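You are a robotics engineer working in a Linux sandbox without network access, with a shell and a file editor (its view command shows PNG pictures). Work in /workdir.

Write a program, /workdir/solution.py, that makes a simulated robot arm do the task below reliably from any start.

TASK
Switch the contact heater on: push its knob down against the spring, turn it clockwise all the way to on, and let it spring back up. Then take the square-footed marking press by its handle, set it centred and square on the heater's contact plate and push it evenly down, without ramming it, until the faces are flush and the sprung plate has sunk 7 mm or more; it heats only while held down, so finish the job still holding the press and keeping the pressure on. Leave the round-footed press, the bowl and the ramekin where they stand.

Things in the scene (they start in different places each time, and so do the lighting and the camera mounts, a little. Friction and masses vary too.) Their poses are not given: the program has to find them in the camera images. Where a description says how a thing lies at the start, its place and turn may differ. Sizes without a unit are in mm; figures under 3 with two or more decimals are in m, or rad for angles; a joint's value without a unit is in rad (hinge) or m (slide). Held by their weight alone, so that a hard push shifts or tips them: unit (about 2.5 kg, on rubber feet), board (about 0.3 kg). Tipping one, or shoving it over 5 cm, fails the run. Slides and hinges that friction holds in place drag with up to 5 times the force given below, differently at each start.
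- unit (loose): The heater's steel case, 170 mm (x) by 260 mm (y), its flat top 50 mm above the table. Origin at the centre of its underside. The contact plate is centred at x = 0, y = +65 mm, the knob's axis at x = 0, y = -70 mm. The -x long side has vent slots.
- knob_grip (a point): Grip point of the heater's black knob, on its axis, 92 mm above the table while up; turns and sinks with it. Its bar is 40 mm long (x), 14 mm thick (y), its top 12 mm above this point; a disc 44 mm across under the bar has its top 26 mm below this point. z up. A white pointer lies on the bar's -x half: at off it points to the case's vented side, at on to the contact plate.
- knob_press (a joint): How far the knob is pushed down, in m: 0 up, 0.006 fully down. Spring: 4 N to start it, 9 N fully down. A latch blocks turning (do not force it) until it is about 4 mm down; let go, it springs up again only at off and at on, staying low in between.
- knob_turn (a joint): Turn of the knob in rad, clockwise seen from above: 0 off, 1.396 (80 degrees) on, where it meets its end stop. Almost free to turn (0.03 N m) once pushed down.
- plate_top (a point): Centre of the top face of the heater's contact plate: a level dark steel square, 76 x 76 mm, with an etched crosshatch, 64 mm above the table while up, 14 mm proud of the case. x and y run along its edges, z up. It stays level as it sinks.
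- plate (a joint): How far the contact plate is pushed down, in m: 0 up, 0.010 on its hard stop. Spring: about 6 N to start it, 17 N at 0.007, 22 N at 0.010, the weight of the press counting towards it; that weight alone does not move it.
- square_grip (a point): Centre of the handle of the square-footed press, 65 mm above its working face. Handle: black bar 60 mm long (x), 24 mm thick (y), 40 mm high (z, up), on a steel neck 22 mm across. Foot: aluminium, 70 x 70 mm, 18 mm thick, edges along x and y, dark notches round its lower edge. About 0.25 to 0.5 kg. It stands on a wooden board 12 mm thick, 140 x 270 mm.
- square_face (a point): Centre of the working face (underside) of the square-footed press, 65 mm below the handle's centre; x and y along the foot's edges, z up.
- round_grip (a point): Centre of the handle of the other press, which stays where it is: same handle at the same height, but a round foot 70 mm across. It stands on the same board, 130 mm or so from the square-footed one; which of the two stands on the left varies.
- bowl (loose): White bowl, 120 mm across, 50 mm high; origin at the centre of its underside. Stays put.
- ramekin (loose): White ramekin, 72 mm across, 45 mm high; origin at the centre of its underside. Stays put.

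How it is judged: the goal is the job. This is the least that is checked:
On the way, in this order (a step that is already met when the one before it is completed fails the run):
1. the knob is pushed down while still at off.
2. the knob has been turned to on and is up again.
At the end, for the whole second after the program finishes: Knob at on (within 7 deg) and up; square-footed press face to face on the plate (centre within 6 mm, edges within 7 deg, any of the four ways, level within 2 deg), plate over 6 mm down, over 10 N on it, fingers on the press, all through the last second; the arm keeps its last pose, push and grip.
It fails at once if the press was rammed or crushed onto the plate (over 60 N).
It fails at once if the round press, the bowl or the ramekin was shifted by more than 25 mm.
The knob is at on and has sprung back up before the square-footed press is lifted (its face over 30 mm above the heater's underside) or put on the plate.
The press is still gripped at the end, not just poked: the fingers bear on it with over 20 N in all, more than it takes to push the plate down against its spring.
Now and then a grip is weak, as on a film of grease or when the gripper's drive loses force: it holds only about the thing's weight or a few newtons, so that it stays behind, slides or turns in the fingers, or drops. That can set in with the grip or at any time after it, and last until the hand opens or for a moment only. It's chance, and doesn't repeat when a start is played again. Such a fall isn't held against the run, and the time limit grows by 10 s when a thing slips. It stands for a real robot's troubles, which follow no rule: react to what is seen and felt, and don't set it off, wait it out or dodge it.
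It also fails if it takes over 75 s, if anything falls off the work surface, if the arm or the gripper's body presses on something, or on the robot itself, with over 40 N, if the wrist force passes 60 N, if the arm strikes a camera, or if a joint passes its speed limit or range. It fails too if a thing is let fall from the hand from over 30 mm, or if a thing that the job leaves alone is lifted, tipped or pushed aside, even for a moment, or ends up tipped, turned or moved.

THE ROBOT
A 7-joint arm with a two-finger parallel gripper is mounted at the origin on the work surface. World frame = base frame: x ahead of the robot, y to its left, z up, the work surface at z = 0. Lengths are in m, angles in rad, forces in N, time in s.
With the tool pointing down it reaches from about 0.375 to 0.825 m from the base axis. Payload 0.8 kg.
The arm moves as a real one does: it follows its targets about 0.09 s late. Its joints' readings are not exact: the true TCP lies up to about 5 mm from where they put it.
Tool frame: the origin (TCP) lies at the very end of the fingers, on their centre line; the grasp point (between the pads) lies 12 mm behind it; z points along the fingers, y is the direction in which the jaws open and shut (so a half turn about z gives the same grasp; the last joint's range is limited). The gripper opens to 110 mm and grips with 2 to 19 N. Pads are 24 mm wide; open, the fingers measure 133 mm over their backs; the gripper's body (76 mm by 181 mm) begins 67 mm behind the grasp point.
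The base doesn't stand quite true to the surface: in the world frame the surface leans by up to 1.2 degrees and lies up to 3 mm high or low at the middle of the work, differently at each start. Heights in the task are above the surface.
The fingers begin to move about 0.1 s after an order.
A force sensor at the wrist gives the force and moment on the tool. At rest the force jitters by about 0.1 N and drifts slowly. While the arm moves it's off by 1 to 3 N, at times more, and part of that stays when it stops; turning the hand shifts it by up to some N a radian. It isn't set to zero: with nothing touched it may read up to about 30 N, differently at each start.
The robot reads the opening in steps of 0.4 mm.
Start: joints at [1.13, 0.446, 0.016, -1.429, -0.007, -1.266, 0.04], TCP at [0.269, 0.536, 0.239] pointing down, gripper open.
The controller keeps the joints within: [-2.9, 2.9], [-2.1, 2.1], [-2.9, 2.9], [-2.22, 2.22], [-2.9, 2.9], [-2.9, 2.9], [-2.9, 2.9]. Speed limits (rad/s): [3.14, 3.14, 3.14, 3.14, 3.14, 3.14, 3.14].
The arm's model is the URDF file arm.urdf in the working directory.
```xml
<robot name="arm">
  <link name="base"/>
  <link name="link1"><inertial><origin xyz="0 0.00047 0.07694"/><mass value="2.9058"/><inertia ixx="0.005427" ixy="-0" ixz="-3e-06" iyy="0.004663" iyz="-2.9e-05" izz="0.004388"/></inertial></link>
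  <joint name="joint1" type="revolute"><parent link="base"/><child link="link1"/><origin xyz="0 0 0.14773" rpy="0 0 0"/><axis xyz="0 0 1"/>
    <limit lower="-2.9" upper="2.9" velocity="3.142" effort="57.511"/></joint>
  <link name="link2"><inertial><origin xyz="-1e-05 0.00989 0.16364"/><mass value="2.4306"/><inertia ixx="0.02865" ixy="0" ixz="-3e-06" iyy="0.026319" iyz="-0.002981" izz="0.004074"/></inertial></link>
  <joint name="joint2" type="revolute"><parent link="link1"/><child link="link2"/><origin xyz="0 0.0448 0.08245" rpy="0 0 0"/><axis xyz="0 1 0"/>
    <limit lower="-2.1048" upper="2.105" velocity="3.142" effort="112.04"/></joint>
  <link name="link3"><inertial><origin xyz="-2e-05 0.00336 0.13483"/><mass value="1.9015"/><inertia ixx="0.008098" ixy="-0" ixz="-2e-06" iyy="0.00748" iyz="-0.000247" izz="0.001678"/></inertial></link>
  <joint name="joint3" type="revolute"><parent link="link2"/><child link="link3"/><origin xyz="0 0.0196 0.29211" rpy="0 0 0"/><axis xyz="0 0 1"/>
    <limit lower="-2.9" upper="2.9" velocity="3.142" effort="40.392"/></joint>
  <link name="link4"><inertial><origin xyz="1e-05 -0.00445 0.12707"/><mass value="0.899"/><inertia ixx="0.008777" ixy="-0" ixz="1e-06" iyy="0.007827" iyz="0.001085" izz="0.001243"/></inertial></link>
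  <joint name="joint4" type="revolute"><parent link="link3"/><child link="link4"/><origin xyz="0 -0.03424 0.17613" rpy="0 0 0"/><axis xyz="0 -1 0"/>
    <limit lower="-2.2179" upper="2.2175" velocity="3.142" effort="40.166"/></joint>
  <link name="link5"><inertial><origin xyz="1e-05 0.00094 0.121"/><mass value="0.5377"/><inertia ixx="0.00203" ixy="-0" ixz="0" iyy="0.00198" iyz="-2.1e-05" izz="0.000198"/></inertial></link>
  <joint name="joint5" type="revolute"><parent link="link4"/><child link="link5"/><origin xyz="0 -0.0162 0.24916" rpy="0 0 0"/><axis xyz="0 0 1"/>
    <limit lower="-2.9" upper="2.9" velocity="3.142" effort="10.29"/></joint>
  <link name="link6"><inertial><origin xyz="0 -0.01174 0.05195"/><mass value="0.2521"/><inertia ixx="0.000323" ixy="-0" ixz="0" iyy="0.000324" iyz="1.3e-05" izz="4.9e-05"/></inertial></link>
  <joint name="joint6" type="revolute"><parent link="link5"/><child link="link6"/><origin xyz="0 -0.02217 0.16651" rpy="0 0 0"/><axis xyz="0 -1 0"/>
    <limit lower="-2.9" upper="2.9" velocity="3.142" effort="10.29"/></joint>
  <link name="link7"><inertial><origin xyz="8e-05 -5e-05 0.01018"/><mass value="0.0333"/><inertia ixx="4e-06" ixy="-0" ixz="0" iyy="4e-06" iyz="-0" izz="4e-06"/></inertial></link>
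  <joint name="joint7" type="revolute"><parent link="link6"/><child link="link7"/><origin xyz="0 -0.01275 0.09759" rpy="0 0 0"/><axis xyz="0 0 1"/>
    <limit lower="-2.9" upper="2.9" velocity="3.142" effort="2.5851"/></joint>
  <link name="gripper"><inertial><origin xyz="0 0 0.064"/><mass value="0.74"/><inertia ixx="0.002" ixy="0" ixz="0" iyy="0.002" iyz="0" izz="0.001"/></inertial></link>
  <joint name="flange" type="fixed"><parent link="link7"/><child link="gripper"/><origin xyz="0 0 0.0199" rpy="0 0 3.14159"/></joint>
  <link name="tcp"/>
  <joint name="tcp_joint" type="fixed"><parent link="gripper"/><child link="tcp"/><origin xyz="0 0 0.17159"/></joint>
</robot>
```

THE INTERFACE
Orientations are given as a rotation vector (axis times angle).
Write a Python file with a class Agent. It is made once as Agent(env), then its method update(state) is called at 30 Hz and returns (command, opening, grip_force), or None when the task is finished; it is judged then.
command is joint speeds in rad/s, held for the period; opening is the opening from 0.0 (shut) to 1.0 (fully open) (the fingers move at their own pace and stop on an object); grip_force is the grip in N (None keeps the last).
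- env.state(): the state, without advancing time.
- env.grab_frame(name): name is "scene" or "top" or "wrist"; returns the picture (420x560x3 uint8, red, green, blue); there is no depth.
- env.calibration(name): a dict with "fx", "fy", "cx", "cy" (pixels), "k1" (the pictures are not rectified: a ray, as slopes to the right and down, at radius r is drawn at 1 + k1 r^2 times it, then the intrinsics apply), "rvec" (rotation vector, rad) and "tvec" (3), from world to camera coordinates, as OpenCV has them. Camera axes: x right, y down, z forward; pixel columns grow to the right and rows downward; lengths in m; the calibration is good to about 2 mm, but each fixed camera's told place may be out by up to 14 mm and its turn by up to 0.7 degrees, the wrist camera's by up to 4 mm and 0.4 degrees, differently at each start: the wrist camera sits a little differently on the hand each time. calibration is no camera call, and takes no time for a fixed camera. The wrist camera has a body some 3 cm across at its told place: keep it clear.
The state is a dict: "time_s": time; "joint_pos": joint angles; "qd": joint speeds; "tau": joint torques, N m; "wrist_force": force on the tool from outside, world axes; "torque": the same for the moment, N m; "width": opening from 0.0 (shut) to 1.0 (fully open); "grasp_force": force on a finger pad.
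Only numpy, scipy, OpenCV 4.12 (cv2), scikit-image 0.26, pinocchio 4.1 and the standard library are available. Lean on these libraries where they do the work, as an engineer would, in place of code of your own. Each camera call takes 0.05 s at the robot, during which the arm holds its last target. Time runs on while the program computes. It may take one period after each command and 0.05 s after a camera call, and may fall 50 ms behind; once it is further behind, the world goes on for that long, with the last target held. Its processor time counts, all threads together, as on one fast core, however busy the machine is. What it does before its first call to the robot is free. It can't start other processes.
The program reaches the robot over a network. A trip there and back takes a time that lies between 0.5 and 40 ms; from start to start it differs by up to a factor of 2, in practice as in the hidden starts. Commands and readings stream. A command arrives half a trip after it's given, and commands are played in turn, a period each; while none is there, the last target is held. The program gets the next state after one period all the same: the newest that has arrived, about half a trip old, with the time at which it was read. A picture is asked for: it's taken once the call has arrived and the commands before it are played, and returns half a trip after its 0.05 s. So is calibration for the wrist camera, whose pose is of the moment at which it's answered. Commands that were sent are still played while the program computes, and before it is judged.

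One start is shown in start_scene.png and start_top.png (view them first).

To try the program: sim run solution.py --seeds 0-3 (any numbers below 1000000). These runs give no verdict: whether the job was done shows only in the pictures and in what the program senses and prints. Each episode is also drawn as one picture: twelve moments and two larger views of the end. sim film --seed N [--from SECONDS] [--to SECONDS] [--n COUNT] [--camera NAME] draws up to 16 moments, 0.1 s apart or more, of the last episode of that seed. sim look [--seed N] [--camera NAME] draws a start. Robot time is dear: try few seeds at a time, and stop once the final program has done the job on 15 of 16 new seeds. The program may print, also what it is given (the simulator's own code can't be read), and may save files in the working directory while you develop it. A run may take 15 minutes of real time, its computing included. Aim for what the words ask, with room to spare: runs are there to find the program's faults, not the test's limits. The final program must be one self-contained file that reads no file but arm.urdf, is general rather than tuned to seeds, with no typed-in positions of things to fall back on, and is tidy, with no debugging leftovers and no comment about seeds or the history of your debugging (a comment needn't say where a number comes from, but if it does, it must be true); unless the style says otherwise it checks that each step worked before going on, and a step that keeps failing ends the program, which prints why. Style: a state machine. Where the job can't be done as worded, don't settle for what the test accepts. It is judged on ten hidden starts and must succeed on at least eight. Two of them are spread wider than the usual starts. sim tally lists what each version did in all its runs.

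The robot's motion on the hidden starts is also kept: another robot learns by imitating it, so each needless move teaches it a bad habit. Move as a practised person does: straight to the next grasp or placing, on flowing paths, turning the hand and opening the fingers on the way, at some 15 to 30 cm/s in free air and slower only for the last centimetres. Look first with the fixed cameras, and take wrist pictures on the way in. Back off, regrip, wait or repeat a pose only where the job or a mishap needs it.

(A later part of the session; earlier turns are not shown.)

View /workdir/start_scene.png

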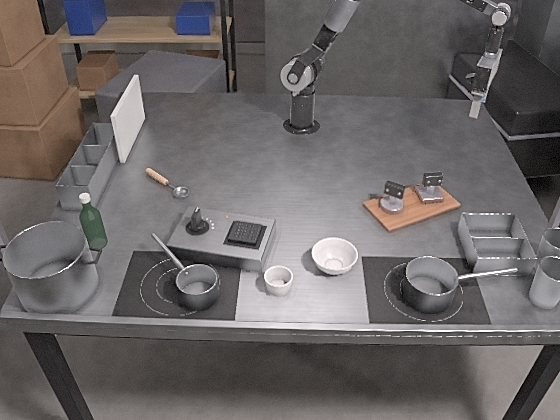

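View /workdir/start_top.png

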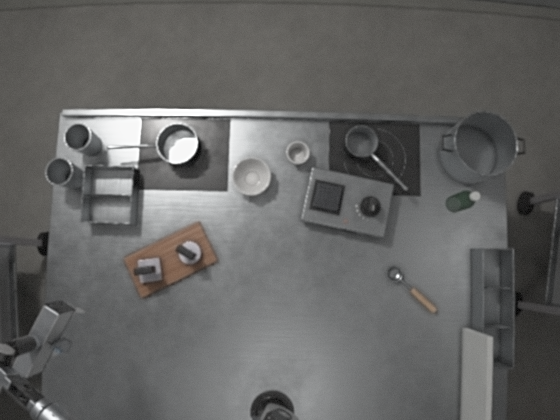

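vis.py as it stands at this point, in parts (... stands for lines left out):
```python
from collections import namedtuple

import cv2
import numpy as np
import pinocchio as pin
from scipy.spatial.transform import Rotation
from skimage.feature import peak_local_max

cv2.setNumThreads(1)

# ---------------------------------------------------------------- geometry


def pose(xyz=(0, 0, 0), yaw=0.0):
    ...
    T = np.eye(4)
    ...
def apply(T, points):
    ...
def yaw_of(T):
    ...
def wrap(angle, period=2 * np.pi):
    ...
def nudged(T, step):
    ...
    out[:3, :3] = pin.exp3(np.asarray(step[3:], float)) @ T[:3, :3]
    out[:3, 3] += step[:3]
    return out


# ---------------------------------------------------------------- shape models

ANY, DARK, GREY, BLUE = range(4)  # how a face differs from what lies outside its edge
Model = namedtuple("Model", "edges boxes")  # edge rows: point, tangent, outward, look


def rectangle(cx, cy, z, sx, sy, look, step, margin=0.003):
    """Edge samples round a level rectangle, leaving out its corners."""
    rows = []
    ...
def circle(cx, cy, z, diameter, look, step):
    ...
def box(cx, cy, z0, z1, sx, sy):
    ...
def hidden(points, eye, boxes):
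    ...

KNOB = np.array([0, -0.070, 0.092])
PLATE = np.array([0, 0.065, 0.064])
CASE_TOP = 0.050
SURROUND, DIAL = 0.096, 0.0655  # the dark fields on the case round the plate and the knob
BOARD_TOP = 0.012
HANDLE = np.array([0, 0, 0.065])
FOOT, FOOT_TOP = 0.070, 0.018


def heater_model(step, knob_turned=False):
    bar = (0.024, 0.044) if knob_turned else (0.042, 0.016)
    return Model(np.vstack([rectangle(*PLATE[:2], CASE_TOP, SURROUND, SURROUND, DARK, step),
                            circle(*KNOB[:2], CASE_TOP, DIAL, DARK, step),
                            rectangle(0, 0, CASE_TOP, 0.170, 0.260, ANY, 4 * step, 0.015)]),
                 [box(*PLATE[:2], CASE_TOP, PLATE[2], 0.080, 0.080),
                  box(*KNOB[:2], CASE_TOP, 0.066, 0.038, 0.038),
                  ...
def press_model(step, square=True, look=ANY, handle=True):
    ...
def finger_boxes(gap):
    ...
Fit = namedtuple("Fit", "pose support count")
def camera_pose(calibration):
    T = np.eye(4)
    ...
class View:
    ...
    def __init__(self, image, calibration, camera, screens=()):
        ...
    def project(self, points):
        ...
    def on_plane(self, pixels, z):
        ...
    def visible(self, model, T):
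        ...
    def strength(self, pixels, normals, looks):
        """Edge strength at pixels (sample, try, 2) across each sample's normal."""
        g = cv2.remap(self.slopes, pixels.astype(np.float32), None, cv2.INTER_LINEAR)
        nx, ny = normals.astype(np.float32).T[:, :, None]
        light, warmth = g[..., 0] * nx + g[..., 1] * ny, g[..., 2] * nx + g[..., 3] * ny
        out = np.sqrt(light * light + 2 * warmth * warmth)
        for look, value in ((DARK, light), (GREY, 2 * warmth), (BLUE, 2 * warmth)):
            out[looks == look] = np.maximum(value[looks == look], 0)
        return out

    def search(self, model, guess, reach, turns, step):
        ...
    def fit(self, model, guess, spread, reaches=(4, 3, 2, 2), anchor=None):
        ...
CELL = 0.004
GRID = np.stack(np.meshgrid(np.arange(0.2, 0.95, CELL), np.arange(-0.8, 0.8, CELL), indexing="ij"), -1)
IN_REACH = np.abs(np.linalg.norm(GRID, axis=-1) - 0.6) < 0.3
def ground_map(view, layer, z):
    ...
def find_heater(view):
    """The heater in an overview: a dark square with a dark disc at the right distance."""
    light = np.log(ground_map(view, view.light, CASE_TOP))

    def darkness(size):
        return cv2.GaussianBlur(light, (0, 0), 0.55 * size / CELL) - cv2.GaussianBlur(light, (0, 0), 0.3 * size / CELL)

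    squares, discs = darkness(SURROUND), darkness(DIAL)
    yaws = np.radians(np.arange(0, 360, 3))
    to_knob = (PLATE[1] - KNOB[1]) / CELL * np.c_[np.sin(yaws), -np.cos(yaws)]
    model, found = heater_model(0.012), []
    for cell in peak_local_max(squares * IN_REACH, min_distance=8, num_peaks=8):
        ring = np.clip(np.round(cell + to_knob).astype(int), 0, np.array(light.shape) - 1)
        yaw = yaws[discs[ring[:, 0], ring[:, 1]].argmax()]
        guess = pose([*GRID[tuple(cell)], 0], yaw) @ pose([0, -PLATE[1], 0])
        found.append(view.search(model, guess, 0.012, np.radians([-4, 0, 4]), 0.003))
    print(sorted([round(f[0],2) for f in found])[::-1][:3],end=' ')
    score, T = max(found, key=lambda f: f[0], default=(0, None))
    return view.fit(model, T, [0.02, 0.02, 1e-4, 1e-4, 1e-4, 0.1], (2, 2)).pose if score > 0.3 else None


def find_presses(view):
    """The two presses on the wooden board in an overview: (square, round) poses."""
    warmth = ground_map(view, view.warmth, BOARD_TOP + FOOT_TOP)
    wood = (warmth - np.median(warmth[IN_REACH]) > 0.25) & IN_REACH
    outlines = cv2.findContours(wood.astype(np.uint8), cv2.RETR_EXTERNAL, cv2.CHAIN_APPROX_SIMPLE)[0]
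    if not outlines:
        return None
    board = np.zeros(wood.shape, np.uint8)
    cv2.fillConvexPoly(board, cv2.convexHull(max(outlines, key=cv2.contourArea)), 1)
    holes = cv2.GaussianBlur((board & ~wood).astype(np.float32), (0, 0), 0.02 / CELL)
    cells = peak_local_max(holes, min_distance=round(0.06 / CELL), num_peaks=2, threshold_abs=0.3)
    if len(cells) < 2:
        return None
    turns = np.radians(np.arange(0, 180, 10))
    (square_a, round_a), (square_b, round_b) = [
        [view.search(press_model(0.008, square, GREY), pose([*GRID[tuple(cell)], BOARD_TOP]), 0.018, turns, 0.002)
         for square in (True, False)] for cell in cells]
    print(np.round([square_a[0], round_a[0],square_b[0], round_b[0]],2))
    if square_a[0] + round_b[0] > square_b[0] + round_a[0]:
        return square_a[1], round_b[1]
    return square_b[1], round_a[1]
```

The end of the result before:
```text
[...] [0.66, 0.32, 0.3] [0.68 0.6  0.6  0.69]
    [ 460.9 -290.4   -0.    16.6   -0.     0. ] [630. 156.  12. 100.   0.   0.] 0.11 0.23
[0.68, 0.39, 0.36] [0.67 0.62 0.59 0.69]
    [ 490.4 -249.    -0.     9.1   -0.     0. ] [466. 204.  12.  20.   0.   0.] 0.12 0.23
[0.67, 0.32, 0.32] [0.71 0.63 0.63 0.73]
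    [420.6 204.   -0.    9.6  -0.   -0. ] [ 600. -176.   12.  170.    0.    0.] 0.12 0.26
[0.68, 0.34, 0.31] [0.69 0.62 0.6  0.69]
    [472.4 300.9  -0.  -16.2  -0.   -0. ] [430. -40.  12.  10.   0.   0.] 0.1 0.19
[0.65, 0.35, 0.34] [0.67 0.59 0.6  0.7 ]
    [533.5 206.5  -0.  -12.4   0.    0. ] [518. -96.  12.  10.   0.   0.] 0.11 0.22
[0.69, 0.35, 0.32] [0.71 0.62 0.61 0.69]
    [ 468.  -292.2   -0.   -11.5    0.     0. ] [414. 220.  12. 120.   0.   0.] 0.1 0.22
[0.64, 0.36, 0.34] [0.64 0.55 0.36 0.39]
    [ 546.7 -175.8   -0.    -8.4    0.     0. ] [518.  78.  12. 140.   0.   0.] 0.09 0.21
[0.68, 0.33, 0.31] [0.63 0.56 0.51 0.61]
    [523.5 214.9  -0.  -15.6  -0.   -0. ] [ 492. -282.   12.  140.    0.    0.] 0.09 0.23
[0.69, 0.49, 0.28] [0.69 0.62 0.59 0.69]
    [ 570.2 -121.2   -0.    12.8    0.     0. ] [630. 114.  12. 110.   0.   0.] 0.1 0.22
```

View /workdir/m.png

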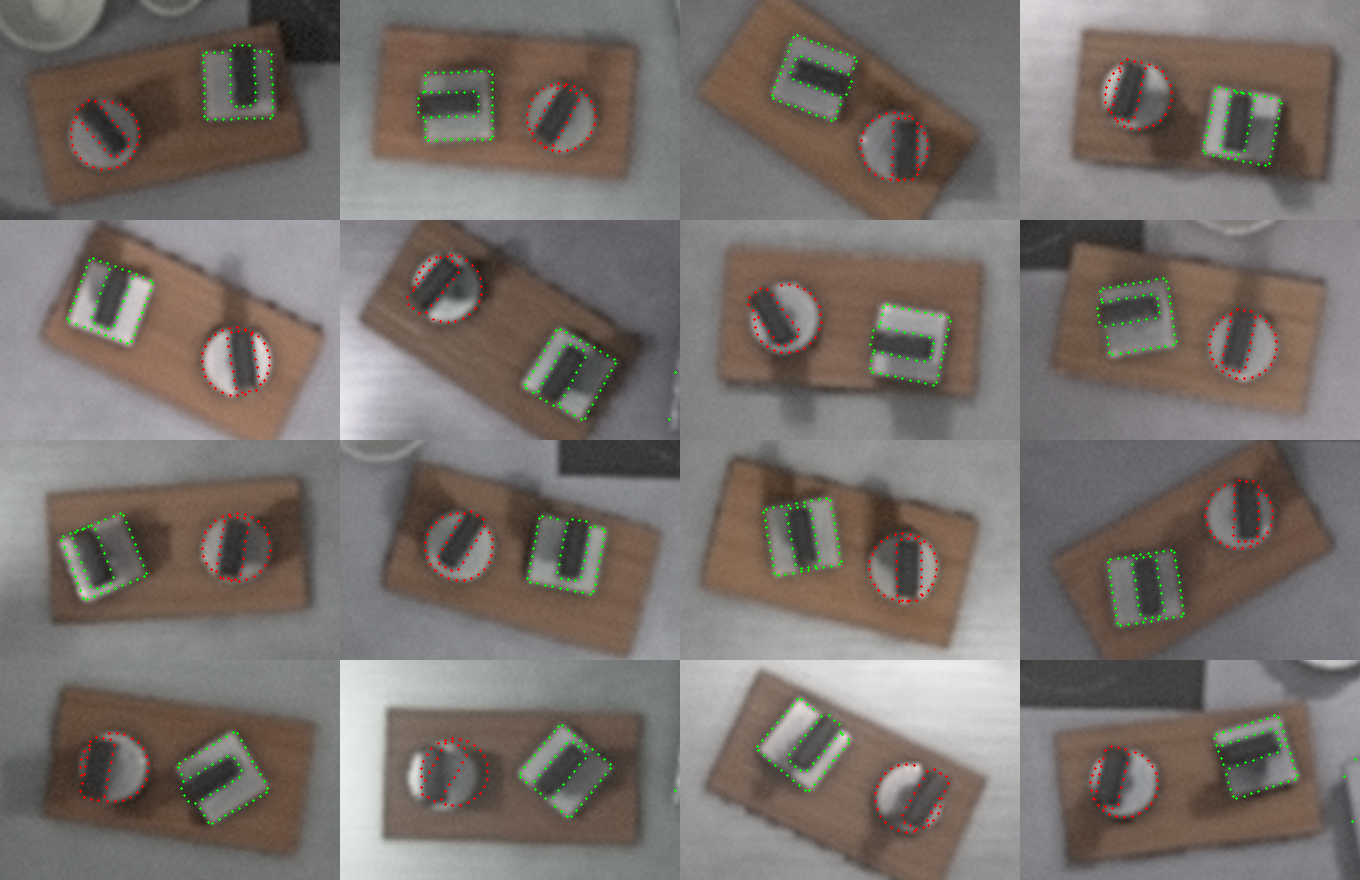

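```bash
cd /workdir; cat > ctl.py <<'E'


def calibrate_mount(image, calibration, told, gap):
    """The wrist camera's pose in the tool frame, corrected by where it sees the blue pads."""
    view, rows = View(image, calibration, told), []
    for side in (-1, 1):
        corners = np.array(list(product((-0.0102, 0.0102), side * (gap / 2 + np.array([0.001, 0.0042])),
                                        (-0.027, -0.0013))))
        outline = corners[ConvexHull(view.project(corners)).vertices]
        for a, b in zip(outline, np.roll(outline, 1, 0)):
            length, outward = np.linalg.norm(b - a), (a + b) / 2 - corners.mean(0)
            if length > 0.01:
                rows += [[*(a + u * (b - a)), *(b - a) / length, *outward / np.linalg.norm(outward), COOL]
                         for u in np.linspace(0.15, 0.85, 8)]
    pads = Model(np.array(rows), [])
    guess = view.search(pads, np.eye(4), 0.006, [0], 0.001)[1]
    fit = view.fit(pads, guess, [0.01, 0.01, 0.01, 1e-5, 1e-5, 0.004], (4, 3, 2))
    trace("mount", fit)
    return np.linalg.inv(fit.pose) @ told if fit.support > 0.6 else told


def read_knob(view, heater):
    """Turn and sink of the knob from its white pointer, or None if that isn't seen."""
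    turns, sinks = np.radians(np.arange(-6, 92, 1.0)), np.arange(-0.002, 0.0085, 0.001)
    along = np.linspace(*POINTER, 10)
    marks = np.array([[(x, y) for x in along] for y in (0, -0.0025, 0.0025)])
    c, s = np.cos(turns)[:, None, None, None], np.sin(turns)[:, None, None, None]
    x, y = marks[..., 0], marks[..., 1]
    points = np.stack(np.broadcast_arrays(c * x + s * y, c * y - s * x, 0.012 - sinks[:, None, None]), -1)
    pixels = view.project(apply(heater, points + KNOB))
    light = cv2.remap(np.log(view.light), pixels.reshape(-1, along.size, 2).astype(np.float32), None,
                      cv2.INTER_LINEAR, borderMode=cv2.BORDER_REPLICATE).reshape(pixels.shape[:-1])
    ridge = (light[:, :, 0] - light[:, :, 1:].max(2)).mean(-1)
    i, j = np.unravel_index(ridge.argmax(), ridge.shape)
    trace("pointer", np.degrees(turns[i]), sinks[j], ridge[i, j])
    return (turns[i], sinks[j]) if ridge[i, j] > 0.15 else None


# ---------------------------------------------------------------- motion

DT = 1 / 30
SPEED, TURN_RATE, RAMP = 0.28, 1.5, 0.4
FULL_GAP, GRASP_DEPTH, FULL_GRIP = 0.110, 0.012, 19.0
WRIST_RANGE = 2.65
DOWN = np.diag([1.0, -1.0, -1.0, 1.0])  # tool frame within a level frame


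def progress(t, duration):
    """Share of a stroke done at time t: it speeds up smoothly, cruises and slows down."""
    ramp = min(RAMP, duration / 2)

    def run_up(u):
        u = np.maximum(u, 0)
        return np.where(u < ramp, u / 2 - ramp / (2 * np.pi) * np.sin(np.pi * u / ramp), u - ramp / 2)

    t = np.clip(t, 0, duration)
    return (run_up(t) - run_up(t - duration + ramp)) / (duration - ramp)


def stroke_time(distance, speed=SPEED):
    cruise = abs(distance) / speed
    return max(0.2, cruise + RAMP if cruise > RAMP else 2 * np.sqrt(cruise * RAMP))


def dead_zone(vector, size):
    length = np.linalg.norm(vector)
    return vector * max(length - size, 0) / max(length, 1e-9)


class Arm:
    """Moves the TCP's set point (x, y, z, two tilts, yaw) as a sum of overlapping smooth strokes."""

    def __init__(self):
        self.model = pin.buildModelFromUrdf("arm.urdf")
        self.data = self.model.createData()
        self.tcp = self.model.getFrameId("tcp")
        self.strokes, self.clock = [], 0.0
        self.q = self.set_point = None

    def start(self, q):
        self.q = np.array(q)
        T = self.forward(self.q)
        self.set_point = np.r_[T[:3, 3], 0, 0, yaw_of(T)]

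    def forward(self, q):
        pin.framesForwardKinematics(self.model, self.data, q)
        return self.data.oMf[self.tcp].homogeneous.copy()

    @property
    def goal(self):
        return self.set_point + sum(delta * (1 - progress(self.clock - t0, duration))
                                    for delta, t0, duration in self.strokes)

    def time_left(self):
        return max([t0 + duration - self.clock for _, t0, duration in self.strokes], default=0.0)

    def stroke(self, duration, delay=0.0, xy=None, z=None, yaw=None, tilt=None):
        """Add a stroke that takes the named parts of the goal to new values."""
        old = self.goal
        new = old.copy()
        for part, value in ((slice(0, 2), xy), (2, z), (slice(3, 5), tilt), (5, yaw)):
            if value is not None:
                new[part] = value
        self.strokes.append((new - old, self.clock + delay, duration))

    def halt(self):
        self.strokes = []

    def nearest_yaw(self, xy, yaw, period, then=0.0):
        """Of the equivalent yaws, the closest one that leaves the wrist room to turn on by then."""
        now, bearing = self.goal[5], np.arctan2(xy[1], xy[0])
        options = now + wrap(yaw - now, period) + period * np.arange(-2, 3)
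        return min(options, key=lambda y: (max(abs(bearing - y), abs(bearing - y - then)) > WRIST_RANGE, abs(y - now)))

    def travel(self, xy, z, yaw, floor):
        """Rise, cross and sink in one flowing move, keeping the TCP above floor(xy); returns the crossing's end."""
        start = self.goal
        crossing = max(stroke_time(np.linalg.norm(xy - start[:2])), stroke_time(yaw - start[5], TURN_RATE))
        times = np.linspace(0, crossing, 60)
        needed = floor(start[:2] + progress(times, crossing)[:, None] * (xy - start[:2]))
        top, delay = max(start[2], z, needed.max()), 0.0
        if top > start[2] + 1e-4:
            rise = stroke_time(top - start[2], 0.22)
            t = np.linspace(0, rise, 40)
            delay = max(0.0, (np.interp(needed, start[2] + (top - start[2]) * progress(t, rise), t) - times).max())
            self.stroke(rise, z=top)
        self.stroke(crossing, delay, xy=xy, yaw=yaw, tilt=(0, 0))
        if top > z + 1e-4:
            sink = stroke_time(top - z, 0.12)
            t = np.linspace(0, sink, 40)
            latest = (times - np.interp(-needed, (top - z) * progress(t, sink) - top, t))[needed > z]
            self.stroke(sink, delay + max([crossing + 0.15 - sink, 0.0, *latest]), z=z)
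        return self.clock + delay + crossing

    def step(self):
        """Advance one period and return the joint speeds."""
        for delta, t0, duration in self.strokes:
            self.set_point += delta * (progress(self.clock + DT - t0, duration) - progress(self.clock - t0, duration))
        self.clock += DT
        self.strokes = [s for s in self.strokes if s[1] + s[2] > self.clock]
        target = nudged(pose(self.set_point[:3], self.set_point[5]) @ DOWN, [0, 0, 0, *self.set_point[3:5], 0])
        q = self.q.copy()
        for _ in range(2):
            T = self.forward(q)
            error = np.r_[target[:3, 3] - T[:3, 3], pin.log3(target[:3, :3] @ T[:3, :3].T)]
            J = pin.computeFrameJacobian(self.model, self.data, q, self.tcp, pin.LOCAL_WORLD_ALIGNED)
            elbow_up = -0.05 * q[2] * np.eye(7)[2]
            q += elbow_up + J.T @ np.linalg.solve(J @ J.T + 1e-4 * np.eye(6), error - J @ elbow_up)
        q = np.clip(q, self.model.lowerPositionLimit + 0.02, self.model.upperPositionLimit - 0.02)
        speeds = (q - self.q) / DT
        speeds /= max(1.0, np.abs(speeds).max() / 2.5)
        self.q += speeds * DT
        return speeds


# ---------------------------------------------------------------- the job

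KNOB_ON, KNOB_TRAVEL, KNOB_PUSH = 1.396, 0.006, 12.5
BAR, GRIP_BAR = 0.014, 0.024  # thickness of the knob's bar and of the press's handle
PLATE_PUSH = 20.0
CLEAR = 0.022
MAX_VISITS = 5
HEATER_SPREAD = [0.02, 0.02, 0.01, 0.006, 0.006, 0.1]
PRESS_SPREAD = [0.02, 0.02, 0.006, 0.004, 0.004, 0.2]


class State(Enum):
    SURVEY = auto()
    REACH_KNOB = auto()
    GRIP_KNOB = auto()
    PUSH_KNOB = auto()
    TURN_KNOB = auto()
    RELEASE_KNOB = auto()
    REACH_PRESS = auto()
    GRIP_PRESS = auto()
    CARRY = auto()
    PUSH_PRESS = auto()
    CHECK_SEAT = auto()
    SET_DOWN = auto()
    FIND_PRESS = auto()
    DONE = auto()
    FAILED = auto()


class Agent:
    """Each state is a generator that yields once a period and returns the next state."""

    def __init__(self, env):
        self.env, self.arm = env, Arm()
        self.gap, self.grip = FULL_GAP, FULL_GRIP
        self.visits, self.trouble = Counter(), ""
        self.sense = self.zero = self.lens = self.mount = None
        self.heater = self.press = self.other_press = self.held = None
        self.knob_turn = self.knob_sink = 0.0
        self.arrival = None
        self.machine = self.run()

    def update(self, state):
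        self.sense = state
        if next(self.machine, State.DONE) is State.DONE:
            return None
        return self.arm.step(), self.gap / FULL_GAP, self.grip

    def run(self):
        self.arm.start(self.sense["joint_pos"])
        state = State.SURVEY
        while state not in (State.DONE, State.FAILED):
            self.visits[state] += 1
            if self.visits[state] > MAX_VISITS:
                state = self.mishap(f"{state.name} keeps failing ({self.trouble})", State.FAILED)
            else:
                trace(state, self.sense["time_s"])
                state = yield from getattr(self, state.name.lower())()
        print("done: the press is held down on the plate" if state is State.DONE else f"gave up: {self.trouble}")

    def mishap(self, what, then):
        self.trouble = what
        print(f"{self.sense['time_s']:.1f} s: {what}")
        return then

    # ------------------------------------------------------------ senses

    @property
    def tool(self):
        return self.arm.forward(self.sense["joint_pos"])

    @property
    def width(self):
        return self.sense["width"] * FULL_GAP

    @property
    def wrench(self):
        return np.r_[self.sense["wrist_force"], self.sense["torque"]] - self.zero

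    def tare(self):
        self.zero = np.r_[self.sense["wrist_force"], self.sense["torque"]]

    def wrist_view(self):
        """A wrist picture and the tool's pose at the moment it was taken."""
        before = self.sense
        image = self.env.grab_frame("wrist")
        states = before, self.env.state()
        if states[1]["time_s"] > before["time_s"]:
            path = CubicHermiteSpline(*([s[key] for s in states] for key in ("time_s", "joint_pos", "qd")))
            tool = self.arm.forward(path(max(before["time_s"], states[1]["time_s"] - 0.05)))
        else:
            tool = self.tool
        return View(image, self.lens, tool @ self.mount, [(tool, finger_boxes(self.width))]), tool

    def locate_heater(self, view, reach):
        turned = self.knob_turn > 0.1
        turns = np.radians([-3, 0, 3] if reach > 0.02 else [0])
        guess = view.search(heater_model(0.012, turned), self.heater, reach, turns, min(0.0025, reach / 6))[1]
        fit = view.fit(heater_model(0.005, turned), guess, HEATER_SPREAD, (5, 3, 2, 2))
        trace("heater", fit, view, heater_model(0.005, turned))
        found = fit.support > 0.55 and fit.count >= 25
        if found:
            self.heater = fit.pose
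        return found

    def locate_press(self, view, reach, turns):
        guess = view.search(press_model(0.008), self.press, reach, np.radians(turns), min(0.0025, reach / 6))[1]
        guess = view.search(press_model(0.008), guess, 0.004, np.radians([-4, 0, 4, 86, 90, 94]), 0.002)[1]
        fit = view.fit(press_model(0.004, handle=False), guess, PRESS_SPREAD, (5, 3, 2, 2))
        trace("press", fit, view, press_model(0.004))
        found = fit.support > 0.7 and fit.count >= 25
        if found:
            self.press = fit.pose
        return found

    def locate_held(self, view, tool):
        """Find the press in the fingers, and let it screen what lies behind it."""
        model, level = press_model(0.003, handle=False), tool @ DOWN
        fits = [view.fit(model, nudged(tool @ self.held, [0, 0, -slid, 0, 0, 0]),
                         [0.006, 0.006, 0.01, 0.004, 0.004, 0.03], (5, 3, 2, 2)) for slid in (0, 0.008)]
        fit = max(fits, key=lambda f: f.support)
        trace("held", fit._replace(pose=np.linalg.inv(level) @ fit.pose), view, model, fit.pose)
        found = fit.support > 0.65 and fit.count >= 20
        if found:
            self.held = np.linalg.inv(tool) @ fit.pose
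        view.screens.append((tool @ self.held, PRESS_BOXES))
        return found

    # ------------------------------------------------------------ small moves

    def wait(self, seconds):
        for _ in range(round(seconds / DT)):
            yield

    def settle(self, lag=0.1):
        yield from self.wait(self.arm.time_left() + lag)

    def until(self, condition):
        """Let the planned strokes run until the condition holds or they are over."""
        while self.arm.strokes and not condition():
            yield

    def give_way(self):
        """Yield sideways to forces on the fingers, so that nothing gets shoved."""
        self.arm.set_point[:2] += np.clip(0.0008 * dead_zone(self.wrench[:2], 3.0), -0.01, 0.01) * DT

    def push(self, force, speed):
        """One period of pushing down towards a force."""
        self.arm.set_point[2] -= np.clip(0.0015 * (force - self.wrench[2]), -speed, speed) * DT

    def close_on(self, thickness):
        self.gap, self.grip = 0.0, FULL_GRIP
        steady = 0
        for _ in range(round(1.2 / DT)):
            last = self.width
            yield
            self.give_way()
            steady = steady + 1 if abs(self.width - last) < 0.0005 and self.sense["grasp_force"] > 1 else 0
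            if steady >= 3:
                break
        return abs(self.width - thickness) < 0.004

    def let_go(self, thickness):
        self.gap = thickness + 0.032
        for _ in range(round(0.6 / DT)):
            if self.width > thickness + 0.008:
                break
            yield

    def floor(self, things, radius, hang, base):
        """Least TCP height along a path, for a load of that radius hanging that far below it."""
        def least(xy):
            z = np.full(len(xy), base)
            for top in things:
                gap = np.linalg.norm(xy - top[:2], axis=1) - 0.038 - radius
                z = np.maximum(z, top[2] + CLEAR - 3 * np.maximum(gap, 0))
            return z + hang
        return least

    def tops(self):
        """Highest points of the knob, the round press and the square press."""
        return [apply(self.heater, KNOB + [0, 0, 0.012])] + [
            apply(T, HANDLE + [0, 0, 0.020]) for T in (self.other_press, self.press)]

    def head_for(self, grasp):
        """Set off, empty-handed, for just above a grasp."""
        point, yaw = grasp
        self.arrival = self.arm.travel(point[:2], point[2] + 0.045, yaw, self.floor(self.tops(), 0.03, 0, 0.1))

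    def home_in(self, grasp, locate, narrow):
        """Refine a grasp in wrist pictures on the way in and go down to it; returns what went wrong, if anything."""
        def steer(seconds):
            point, yaw = grasp()
            far = max(stroke_time(np.linalg.norm(point[:2] - self.arm.goal[:2])),
                      stroke_time(yaw - self.arm.goal[5], TURN_RATE))
            self.arm.stroke(max(seconds, far), xy=point[:2], yaw=yaw)
            return point[2] - GRASP_DEPTH, far

        yield from self.until(lambda: self.arm.clock > self.arrival - 0.42)
        for _ in range(3):
            if locate(self.wrist_view()[0], True):
                break
            yield from self.wait(0.3)
        else:
            return "can't make it out in the wrist picture"
        depth, far = steer(0.45)
        delay = max(0.0, self.arrival - self.arm.clock - 0.15, far - 0.3)
        self.arm.stroke(0.85, delay, z=depth)
        yield from self.wait(delay + 0.2)
        self.tare()
        if locate(self.wrist_view()[0], False):
            self.arm.stroke(0.45, z=steer(0.4)[0])
        self.gap = narrow
        while self.arm.strokes:
            if self.wrench[2] > 8:
                self.arm.halt()
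                self.arm.stroke(0.5, z=self.arm.goal[2] + 0.04)
                yield from self.settle()
                return "the fingers met something on the way down"
            yield
        yield
        self.tare()
        return None

    def knob_grasp(self):
        point = apply(self.heater, KNOB - [0, 0, self.knob_sink])
        return point, self.arm.nearest_yaw(point, yaw_of(self.heater) - self.knob_turn, np.pi,
                                           self.knob_turn - KNOB_ON)

    def press_grasp(self):
        point = apply(self.press, HANDLE)
        return point, self.arm.nearest_yaw(point, yaw_of(self.press), np.pi)

    def seat(self):
        """TCP position and yaw at which the held press just touches the plate, centred and square."""
        plate, held = apply(self.heater, PLATE), DOWN @ self.held
        yaw = self.arm.nearest_yaw(plate, yaw_of(self.heater) - yaw_of(held), np.pi / 2)
        return plate - pose(yaw=yaw)[:3, :3] @ held[:3, 3], yaw

    def holding(self):
        return self.width > GRIP_BAR - 0.005

    def slid(self):
        """How far the press has moved in the fingers from the handle's centre."""
        return np.linalg.norm(apply(self.held, HANDLE) - [0, 0, -GRASP_DEPTH])

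    # ------------------------------------------------------------ states

    def survey(self):
        if self.mount is None:
            self.lens = self.env.calibration("wrist")
            told = np.linalg.inv(self.tool) @ camera_pose(self.lens)
            self.mount = calibrate_mount(self.env.grab_frame("wrist"), self.lens, told, self.width)
        for name in ("top", "scene"):
            calibration = self.env.calibration(name)
            view = View(self.env.grab_frame(name), calibration, camera_pose(calibration))
            if self.heater is None:
                self.heater = find_heater(view)
            if self.press is None:
                self.press, self.other_press = find_presses(view) or (None, None)
            if self.heater is not None and self.press is not None:
                return State.REACH_KNOB
        yield
        return self.mishap("the fixed cameras don't show the heater and both presses", State.SURVEY)

    def reach_knob(self):
        self.gap = 0.052
        self.head_for(self.knob_grasp())
        before = self.heater
        fault = yield from self.home_in(
            self.knob_grasp, lambda view, wide: self.locate_heater(view, 0.04 if wide else 0.006), BAR + 0.014)
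        # The fixed camera's error is much the same at the board as at the heater.
        shift = np.r_[self.heater[:2, 3] - before[:2, 3], 0, 0, 0, 0]
        self.press, self.other_press = nudged(self.press, shift), nudged(self.other_press, shift)
        return self.mishap(f"knob: {fault}", State.REACH_KNOB) if fault else State.GRIP_KNOB

    def grip_knob(self):
        if (yield from self.close_on(BAR)):
            return State.PUSH_KNOB
        return self.mishap("the fingers didn't close on the knob's bar", State.RELEASE_KNOB)

    def push_knob(self):
        top = self.tool[2, 3] + self.knob_sink
        for _ in range(round(3 / DT)):
            sunk = top - self.tool[2, 3]
            if self.wrench[2] > KNOB_PUSH - 2 and sunk > KNOB_TRAVEL - 0.0015:
                return State.TURN_KNOB
            if sunk > KNOB_TRAVEL + 0.005:
                break
            self.push(KNOB_PUSH + 3, 0.02)
            self.give_way()
            yield
        return self.mishap("the knob didn't go down to its stop", State.RELEASE_KNOB)

    def turn_knob(self):
        yaw, left = self.arm.goal[5], KNOB_ON - self.knob_turn
        height, drag = self.tool[2, 3], self.wrench[5]
        duration = stroke_time(left, 1.3)
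        self.arm.stroke(duration, yaw=yaw - left + 0.03)
        self.arm.stroke(0.8, duration - 0.3, yaw=yaw - left - 0.12)
        while self.arm.strokes:
            self.push(KNOB_PUSH, 0.006)
            self.give_way()
            yield
            to_go = wrap(yaw_of(self.tool) - (yaw - left))
            if to_go > 0.12:
                drag += 0.25 * (self.wrench[5] - drag)
            if self.wrench[5] - drag > (0.3 if to_go > 0.12 else 0.12):
                break
            if height - self.tool[2, 3] > 0.005:
                self.mishap("the fingers slid on the knob", None)
                break
        self.arm.halt()
        self.knob_turn += wrap(yaw - yaw_of(self.tool))
        return State.RELEASE_KNOB

    def release_knob(self):
        self.arm.stroke(0.3, z=self.arm.goal[2] + KNOB_TRAVEL)
        yield from self.wait(0.1)
        yield from self.let_go(BAR)
        self.gap = GRIP_BAR + 0.032
        expected_on = self.knob_turn > KNOB_ON - 0.1
        self.head_for(self.press_grasp() if expected_on else self.knob_grasp())
        yield from self.until(lambda: self.tool[2, 3] > self.tops()[0][2] + 0.002)
        view = self.wrist_view()[0]
        self.locate_heater(view, 0.006)
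        reading = read_knob(view, self.heater)
        self.knob_turn, self.knob_sink = reading or (self.knob_turn, 0.0)
        if self.knob_turn > KNOB_ON - 0.09:
            return State.REACH_PRESS
        self.arm.halt()
        return self.mishap(f"the knob stands at {np.degrees(self.knob_turn):.0f} degrees", State.REACH_KNOB)

    def reach_press(self):
        self.gap = GRIP_BAR + 0.032
        if not self.arm.strokes:
            self.head_for(self.press_grasp())
        fault = yield from self.home_in(
            self.press_grasp,
            lambda view, wide: self.locate_press(view, *((0.028, [-7, 0, 7]) if wide else (0.006, [0]))),
            GRIP_BAR + 0.014)
        return self.mishap(f"press: {fault}", State.FIND_PRESS) if fault else State.GRIP_PRESS

    def grip_press(self):
        if not (yield from self.close_on(GRIP_BAR)):
            return self.mishap("the fingers didn't close on the handle", State.FIND_PRESS)
        tool = self.tool
        self.held = np.linalg.inv(tool) @ self.press
        return State.CARRY

    def carry(self):
        point, yaw = self.seat()
        start, hang = self.arm.goal, self.held[2, 3]
        over = self.floor(self.tops()[:2], 0.05, hang, point[2] - hang + CLEAR - 0.004)
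        self.arrival = self.arm.travel(
            point[:2], point[2] + CLEAR, yaw,
            lambda xy: np.minimum(over(xy), start[2] + 0.012 + 2.5 * np.linalg.norm(xy - start[:2], axis=1)))
        for due in (lambda: self.tool[2, 3] > start[2] + 0.012, lambda: self.arm.clock > self.arrival - 0.42,
                    lambda: self.arm.time_left() < 0.1):
            yield from self.until(lambda: due() or not self.holding())
            if not self.holding():
                return self.mishap("the press is out of the fingers", State.FIND_PRESS)
            view, tool = self.wrist_view()
            if not self.locate_held(view, tool) or self.slid() > 0.008:
                return self.mishap("the press has slipped in the fingers", State.SET_DOWN)
            if self.arm.clock > self.arrival - 0.42:
                self.locate_heater(view, 0.008)
                point, yaw = self.seat()
                self.arm.stroke(0.35, xy=point[:2], yaw=yaw)
        self.arm.stroke(0.4, z=point[2] + 0.003)
        self.tare()
        yield from self.until(lambda: self.arm.time_left() < 0.1 or self.wrench[2] > 4)
        return State.PUSH_PRESS

    def push_press(self):
        touch = self.seat()[0][2]
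        steady = 0
        for _ in range(round(4 / DT)):
            self.push(PLATE_PUSH + 1, 0.02)
            self.give_way()
            yield
            if touch - self.tool[2, 3] > 0.016 or not self.holding():
                break
            steady = steady + 1 if self.wrench[2] > PLATE_PUSH - 0.5 else 0
            if steady >= 4:
                return State.CHECK_SEAT
        return self.mishap("the fingers slide down the handle", State.SET_DOWN)

    def check_seat(self):
        view, tool = self.wrist_view()
        self.locate_held(view, tool)
        self.locate_heater(view, 0.004)
        trace("seat", Fit(np.linalg.inv(self.heater @ pose(PLATE)) @ tool @ self.held, 0, 0))
        yield from self.wait(1.0)
        return State.DONE

    def set_down(self):
        yield
        return State.FAILED

    def find_press(self):
        yield
        return State.FAILED
E
python - <<'E'
s=open('vis.py').read()
s=s.replace("from collections import namedtuple\n","from collections import Counter, namedtuple\nfrom enum import Enum, auto\nfrom itertools import product\n")
s=s.replace("from scipy.spatial.transform import Rotation\n","from scipy.interpolate import CubicHermiteSpline\nfrom scipy.spatial import ConvexHull\n")
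s=s.replace("ANY, DARK, GREY, BLUE = range(4)","ANY, DARK, COOL = range(3)").replace("((DARK, light), (GREY, 2 * warmth), (BLUE, 2 * warmth))","((DARK, light), (COOL, 2 * warmth))").replace("GREY","COOL")
s=s.replace("FOOT, FOOT_TOP = 0.070, 0.018\n","FOOT, FOOT_TOP = 0.070, 0.018\nPOINTER = (-0.018, -0.004)\nPRESS_BOXES = [box(0, 0, -0.002, 0.020, 0.075, 0.075), box(0, 0, 0.018, 0.087, 0.064, 0.028)]\n")
s=s.replace("    print(sorted([round(f[0],2) for f in found])[::-1][:3],end=' ')\n","    trace('coarse heater', sorted([round(f[0],2) for f in found])[::-1][:3])\n").replace("    print(np.round([square_a","    trace('coarse press', np.round([square_a").replace("score > 0.3 else","score > 0.5 else")
s=s.replace("    wood = (warmth - np.median(warmth[IN_REACH]) > 0.25) & IN_REACH\n","    usual, high = np.percentile(warmth[IN_REACH], [50, 99])\n    wood = (warmth > usual + 0.3 * (high - usual)) & IN_REACH\n")
open('src.py','w').write(s+open('ctl.py').read())
E
cat > devtail.py <<'E'

# ---- development only
import pickle as _pk, time as _tm
from scipy.spatial.transform import Rotation as _R
_T=[]; _L=[]; _P=[]; _now=[0]
def _show(T): return np.r_[T[:3,3]*1000,np.degrees(_R.from_matrix(T[:3,:3]).as_euler('ZYX'))].round(1).tolist()
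def trace(tag,*a):
    if isinstance(tag,State): _T.append((_now[0],tag.name,'',None)); return
    if a and isinstance(a[0],Fit):
        pts=a[1].visible(a[2],a[3] if len(a)>3 else a[0].pose)[1] if len(a)>1 else None
        _T.append((_now[0],'  '+tag,f'{_show(a[0].pose)} sup {a[0].support:.2f} n {a[0].count}',(len(_P)-1,pts)))
    else: _T.append((_now[0],'  '+tag,' '.join(str(np.round(x,4)) for x in a),None))
class _Env:
    def __init__(s,e): s.e=e; s.state=e.state; s.calibration=e.calibration
    def grab_frame(s,n):
        im=s.e.grab_frame(n); _P.append([n,im,_now[0],None]); return im
_A=Agent
class Agent(_A):
    def __init__(s,env): super().__init__(_Env(env)); s.name=f'logs/{_tm.time_ns()}.pkl'
    def wrist_view(s):
        v,t=super().wrist_view(); _P[-1][3]=dict(tool=t,mount=s.mount,lens=s.lens,width=s.width,heater=s.heater,press=s.press,held=s.held); return v,t
    def update(s,st):
        _now[0]=st['time_s']; r=None
        try: r=super().update(st)
        finally:
            _L.append(dict(st,sp=s.arm.set_point.copy(),tool=s.tool,zero=s.zero,gap=s.gap))
            if r is None:
                _pk.dump((_T,_L,_P),open(s.name,'wb'))
        return r
E
cat > mk.sh <<'E'
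cat src.py devtail.py > dev.py; grep -v '^ *trace(' src.py > solution.py
E
cat > rep.py <<'E'
import pickle,glob,sys,numpy as np,cv2
np.set_printoptions(precision=2,suppress=True,linewidth=170)
F=sorted(glob.glob('logs/*.pkl'))
mode=sys.argv[1]
if mode=='t':
    for f in F[-int(sys.argv[2]):]:
        T,L,P=pickle.load(open(f,'rb'));print('==',F.index(f))
        for t in T: print(f'{t[0]:.2f}',t[1],t[2])
T,L,P=pickle.load(open(F[int(sys.argv[2]) if mode!='t' else -1],'rb'))
if mode=='f':
    for l in L[::int(sys.argv[5]) if len(sys.argv)>5 else 1]:
        if float(sys.argv[3])<=l['time_s']<=float(sys.argv[4]):
            w=np.r_[l['wrist_force'],l['torque']]-(0 if l['zero'] is None else l['zero']);X=l['tool']
            print(f"{l['time_s']:.2f}",np.r_[l['sp'][:3]*1e3,np.degrees(l['sp'][5])].round(1),np.r_[X[:3,3]*1e3,np.degrees(np.arctan2(X[1,0],X[0,0]))].round(1),w[:3].round(1),w[3:],f"{l['width']*110:.1f} {l['grasp_force']:.1f}",np.degrees([-X[1,2],X[0,2]]))
if mode=='p':
    ims=[cv2.resize(p[1][:,:,::-1],None,fx=1.5,fy=1.5,interpolation=cv2.INTER_CUBIC) for p in P]
    for t in T:
        if t[3] and t[3][1] is not None:
            for p in t[3][1]: cv2.circle(ims[t[3][0]],tuple(np.round((p+.5)*1.5-.5).astype(int)),1,(0,255,0) if 'heater' in t[1] else (0,0,255),-1)
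    for i,p in zip(ims,P): cv2.putText(i,f'{p[2]:.2f}',(90,60),0,.8,(0,255,255),2)
    ims=[i[30:570,60:720] for i in ims][int(sys.argv[3]) if len(sys.argv)>3 else 2:][:12]
    ims+=[ims[0]*0]*(-len(ims)%3)
    cv2.imwrite('m.png',np.vstack([np.hstack(ims[i:i+3]) for i in range(0,len(ims),3)]))
E
mkdir -p logs; sh mk.sh; sim run dev.py --seeds 0-1; python rep.py t 2; python rep.py p -1
```

View /workdir/m.png

```text
seed 0: ran (16.62 s)
  peaks (forces smoothed over 0.04 s; joint_speed as a share of its limit): {'wrist_N': 20.09, 'joint_speed': 0.56}
  printed:
    done: the press is held down on the plate
seed 1: ran (18.27 s)
  peaks (forces smoothed over 0.04 s; joint_speed as a share of its limit): {'wrist_N': 18.92, 'joint_speed': 0.39}
  printed:
    done: the press is held down on the plate
seed 0 drawn, picture: /workdir/pics/film_20_0.png
seed 1 drawn, picture: /workdir/pics/film_20_1.png
2 run
== 0
0.00 SURVEY 
0.00   mount [-1.5, -2.2, 0.2, -0.0, 0.0, 0.0] sup 0.94 n 64
0.00   coarse heater [0.67 0.45 0.43]
0.00   coarse press [0.71 0.64 0.59 0.69]
0.00 REACH_KNOB 
3.10   heater [595.5, -185.3, 0.7, 16.2, 0.2, -0.0] sup 0.81 n 149
3.62   heater [594.9, -185.7, 0.9, 16.2, 0.4, 0.1] sup 0.89 n 106
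4.38 GRIP_KNOB 
4.74 PUSH_KNOB 
5.44 TURN_KNOB 
7.01 RELEASE_KNOB 
7.74   heater [593.2, -186.6, 0.9, 16.2, 0.5, 0.1] sup 0.75 n 51
7.74   pointer 83.0 0.002 0.7211
7.74 REACH_PRESS 
9.53   press [505.3, 180.0, 12.1, 93.6, 0.0, -0.0] sup 1.00 n 13
9.88   press [505.3, 180.3, 10.7, 94.6, 0.0, -0.0] sup 1.00 n 52
10.12   press [505.4, 180.3, 10.6, 94.6, 0.1, -0.0] sup 1.00 n 54
10.88 GRIP_PRESS 
11.24 CARRY 
11.61   held [-0.4, -0.7, -52.6, 179.8, 0.1, 0.1] sup 1.00 n 49
12.93   held [-0.6, -0.6, -53.0, -179.7, 0.1, 0.1] sup 1.00 n 48
12.93   heater [595.0, -186.0, 0.4, 16.3, 0.5, 0.1] sup 0.92 n 95
13.47   held [0.5, -0.6, -51.8, -179.7, 0.1, 0.0] sup 0.92 n 50
13.47   heater [594.2, -186.1, 0.2, 16.2, 0.4, 0.1] sup 0.86 n 90
13.86 PUSH_PRESS 
15.93 CHECK_SEAT 
15.93   held [-1.2, -1.8, -51.8, 179.8, 0.1, 0.0] sup 1.00 n 48
15.93   heater [594.3, -186.0, 0.5, 16.2, 0.2, 0.1] sup 0.80 n 88
15.93   seat [2.2, -0.9, -11.9, 89.4, 0.5, -0.7] sup 0.00 n 0
== 1
0.00 SURVEY 
0.00   mount [-1.6, 1.8, -0.8, 0.1, -0.0, 0.0] sup 0.94 n 64
0.00   coarse heater [0.69 0.32 0.32]
0.00   coarse press [0.72 0.64 0.61 0.72]
0.00 REACH_KNOB 
1.60   heater [462.2, 220.1, 6.5, -15.7, 0.0, 0.2] sup 0.75 n 153
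2.12   heater [460.9, 219.6, 6.9, -15.6, 0.2, 0.3] sup 0.89 n 105
2.87 GRIP_KNOB 
3.23 PUSH_KNOB 
3.90 TURN_KNOB 
5.50 RELEASE_KNOB 
6.23   heater [457.0, 220.3, 6.6, -13.4, 0.1, 0.4] sup 0.73 n 49
6.23   pointer 81.0 0.001 0.8232
6.23 REACH_PRESS 
7.75   press [661.1, -144.0, 10.2, 4.3, -0.0, 0.0] sup 0.92 n 60
8.28   press [660.2, -144.3, 11.3, 4.4, -0.0, 0.0] sup 0.95 n 58
9.03 GRIP_PRESS 
9.39 CARRY 
9.76   held [0.5, -0.2, -53.0, 0.7, -0.1, 0.1] sup 0.98 n 50
11.41   held [-0.4, 0.0, -53.8, -0.0, -0.1, 0.0] sup 0.86 n 50
11.41   heater [460.4, 219.9, 5.3, -14.7, 0.1, 0.4] sup 0.56 n 63
11.99   held [-0.7, -0.3, -55.7, 0.2, -0.1, 0.1] sup 0.94 n 50
11.99   heater [462.2, 219.2, 4.8, -15.6, 0.2, 0.2] sup 0.85 n 97
12.38 PUSH_PRESS 
14.28 CHECK_SEAT 
14.28   held [-0.7, -0.4, -54.6, 0.3, -0.1, 0.1] sup 1.00 n 50
14.28   heater [462.4, 219.4, 6.1, -15.6, 0.3, 0.4] sup 0.85 n 97
14.28   seat [3.7, 2.9, -11.9, 0.0, -0.8, 0.2] sup 0.00 n 0
```

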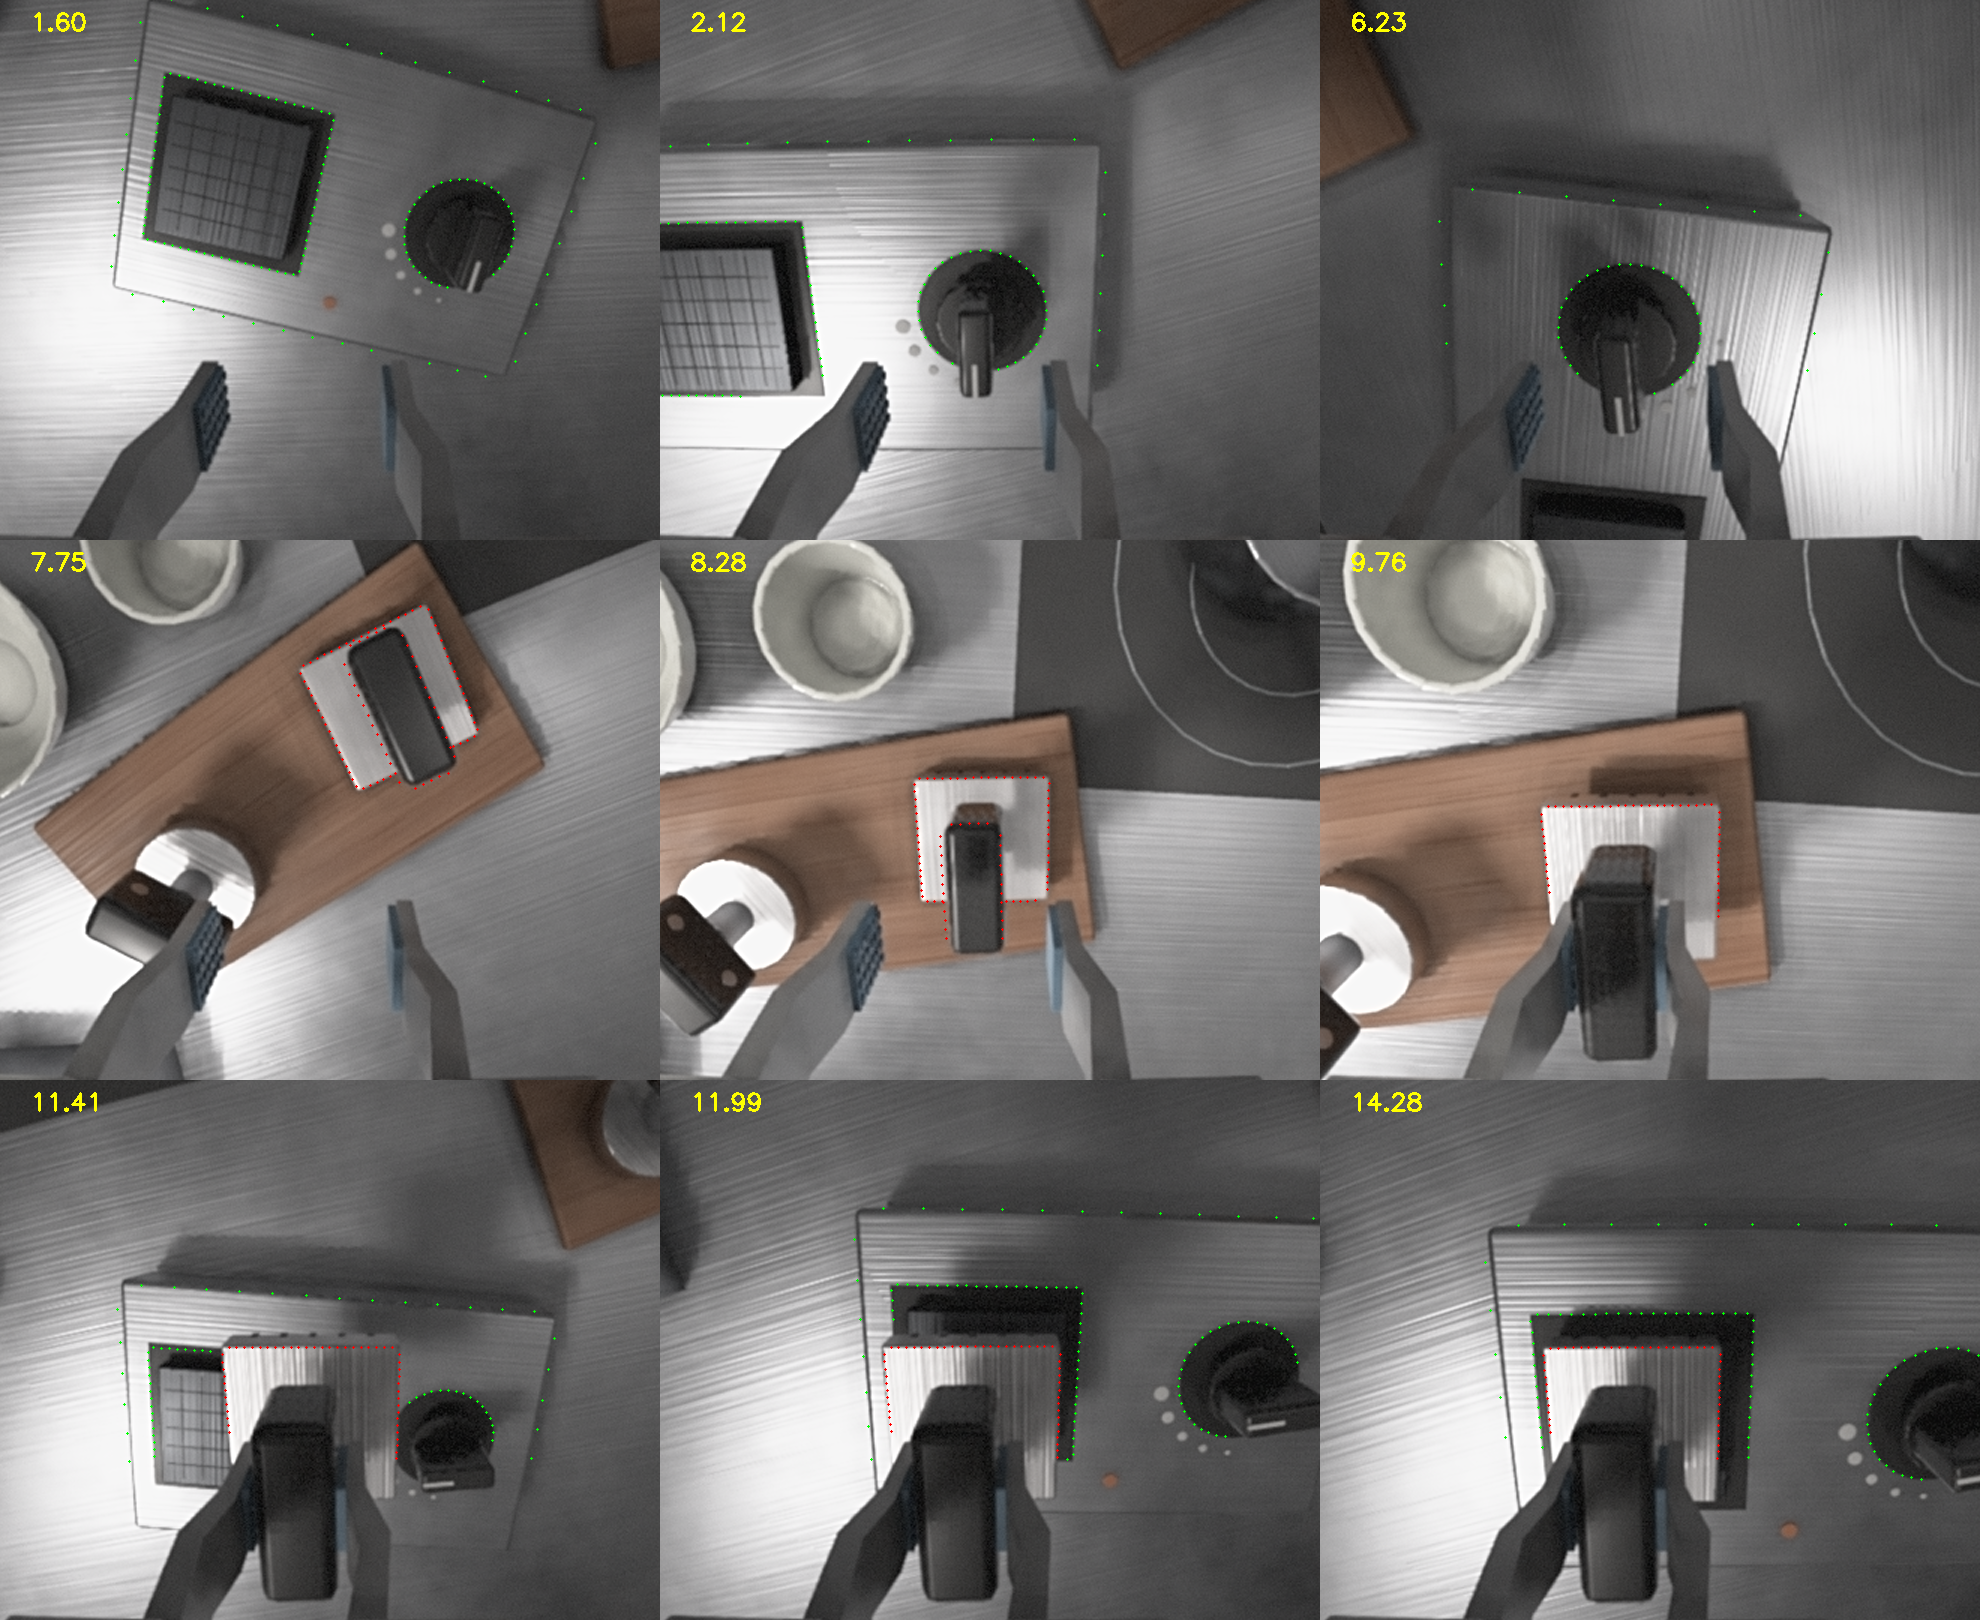

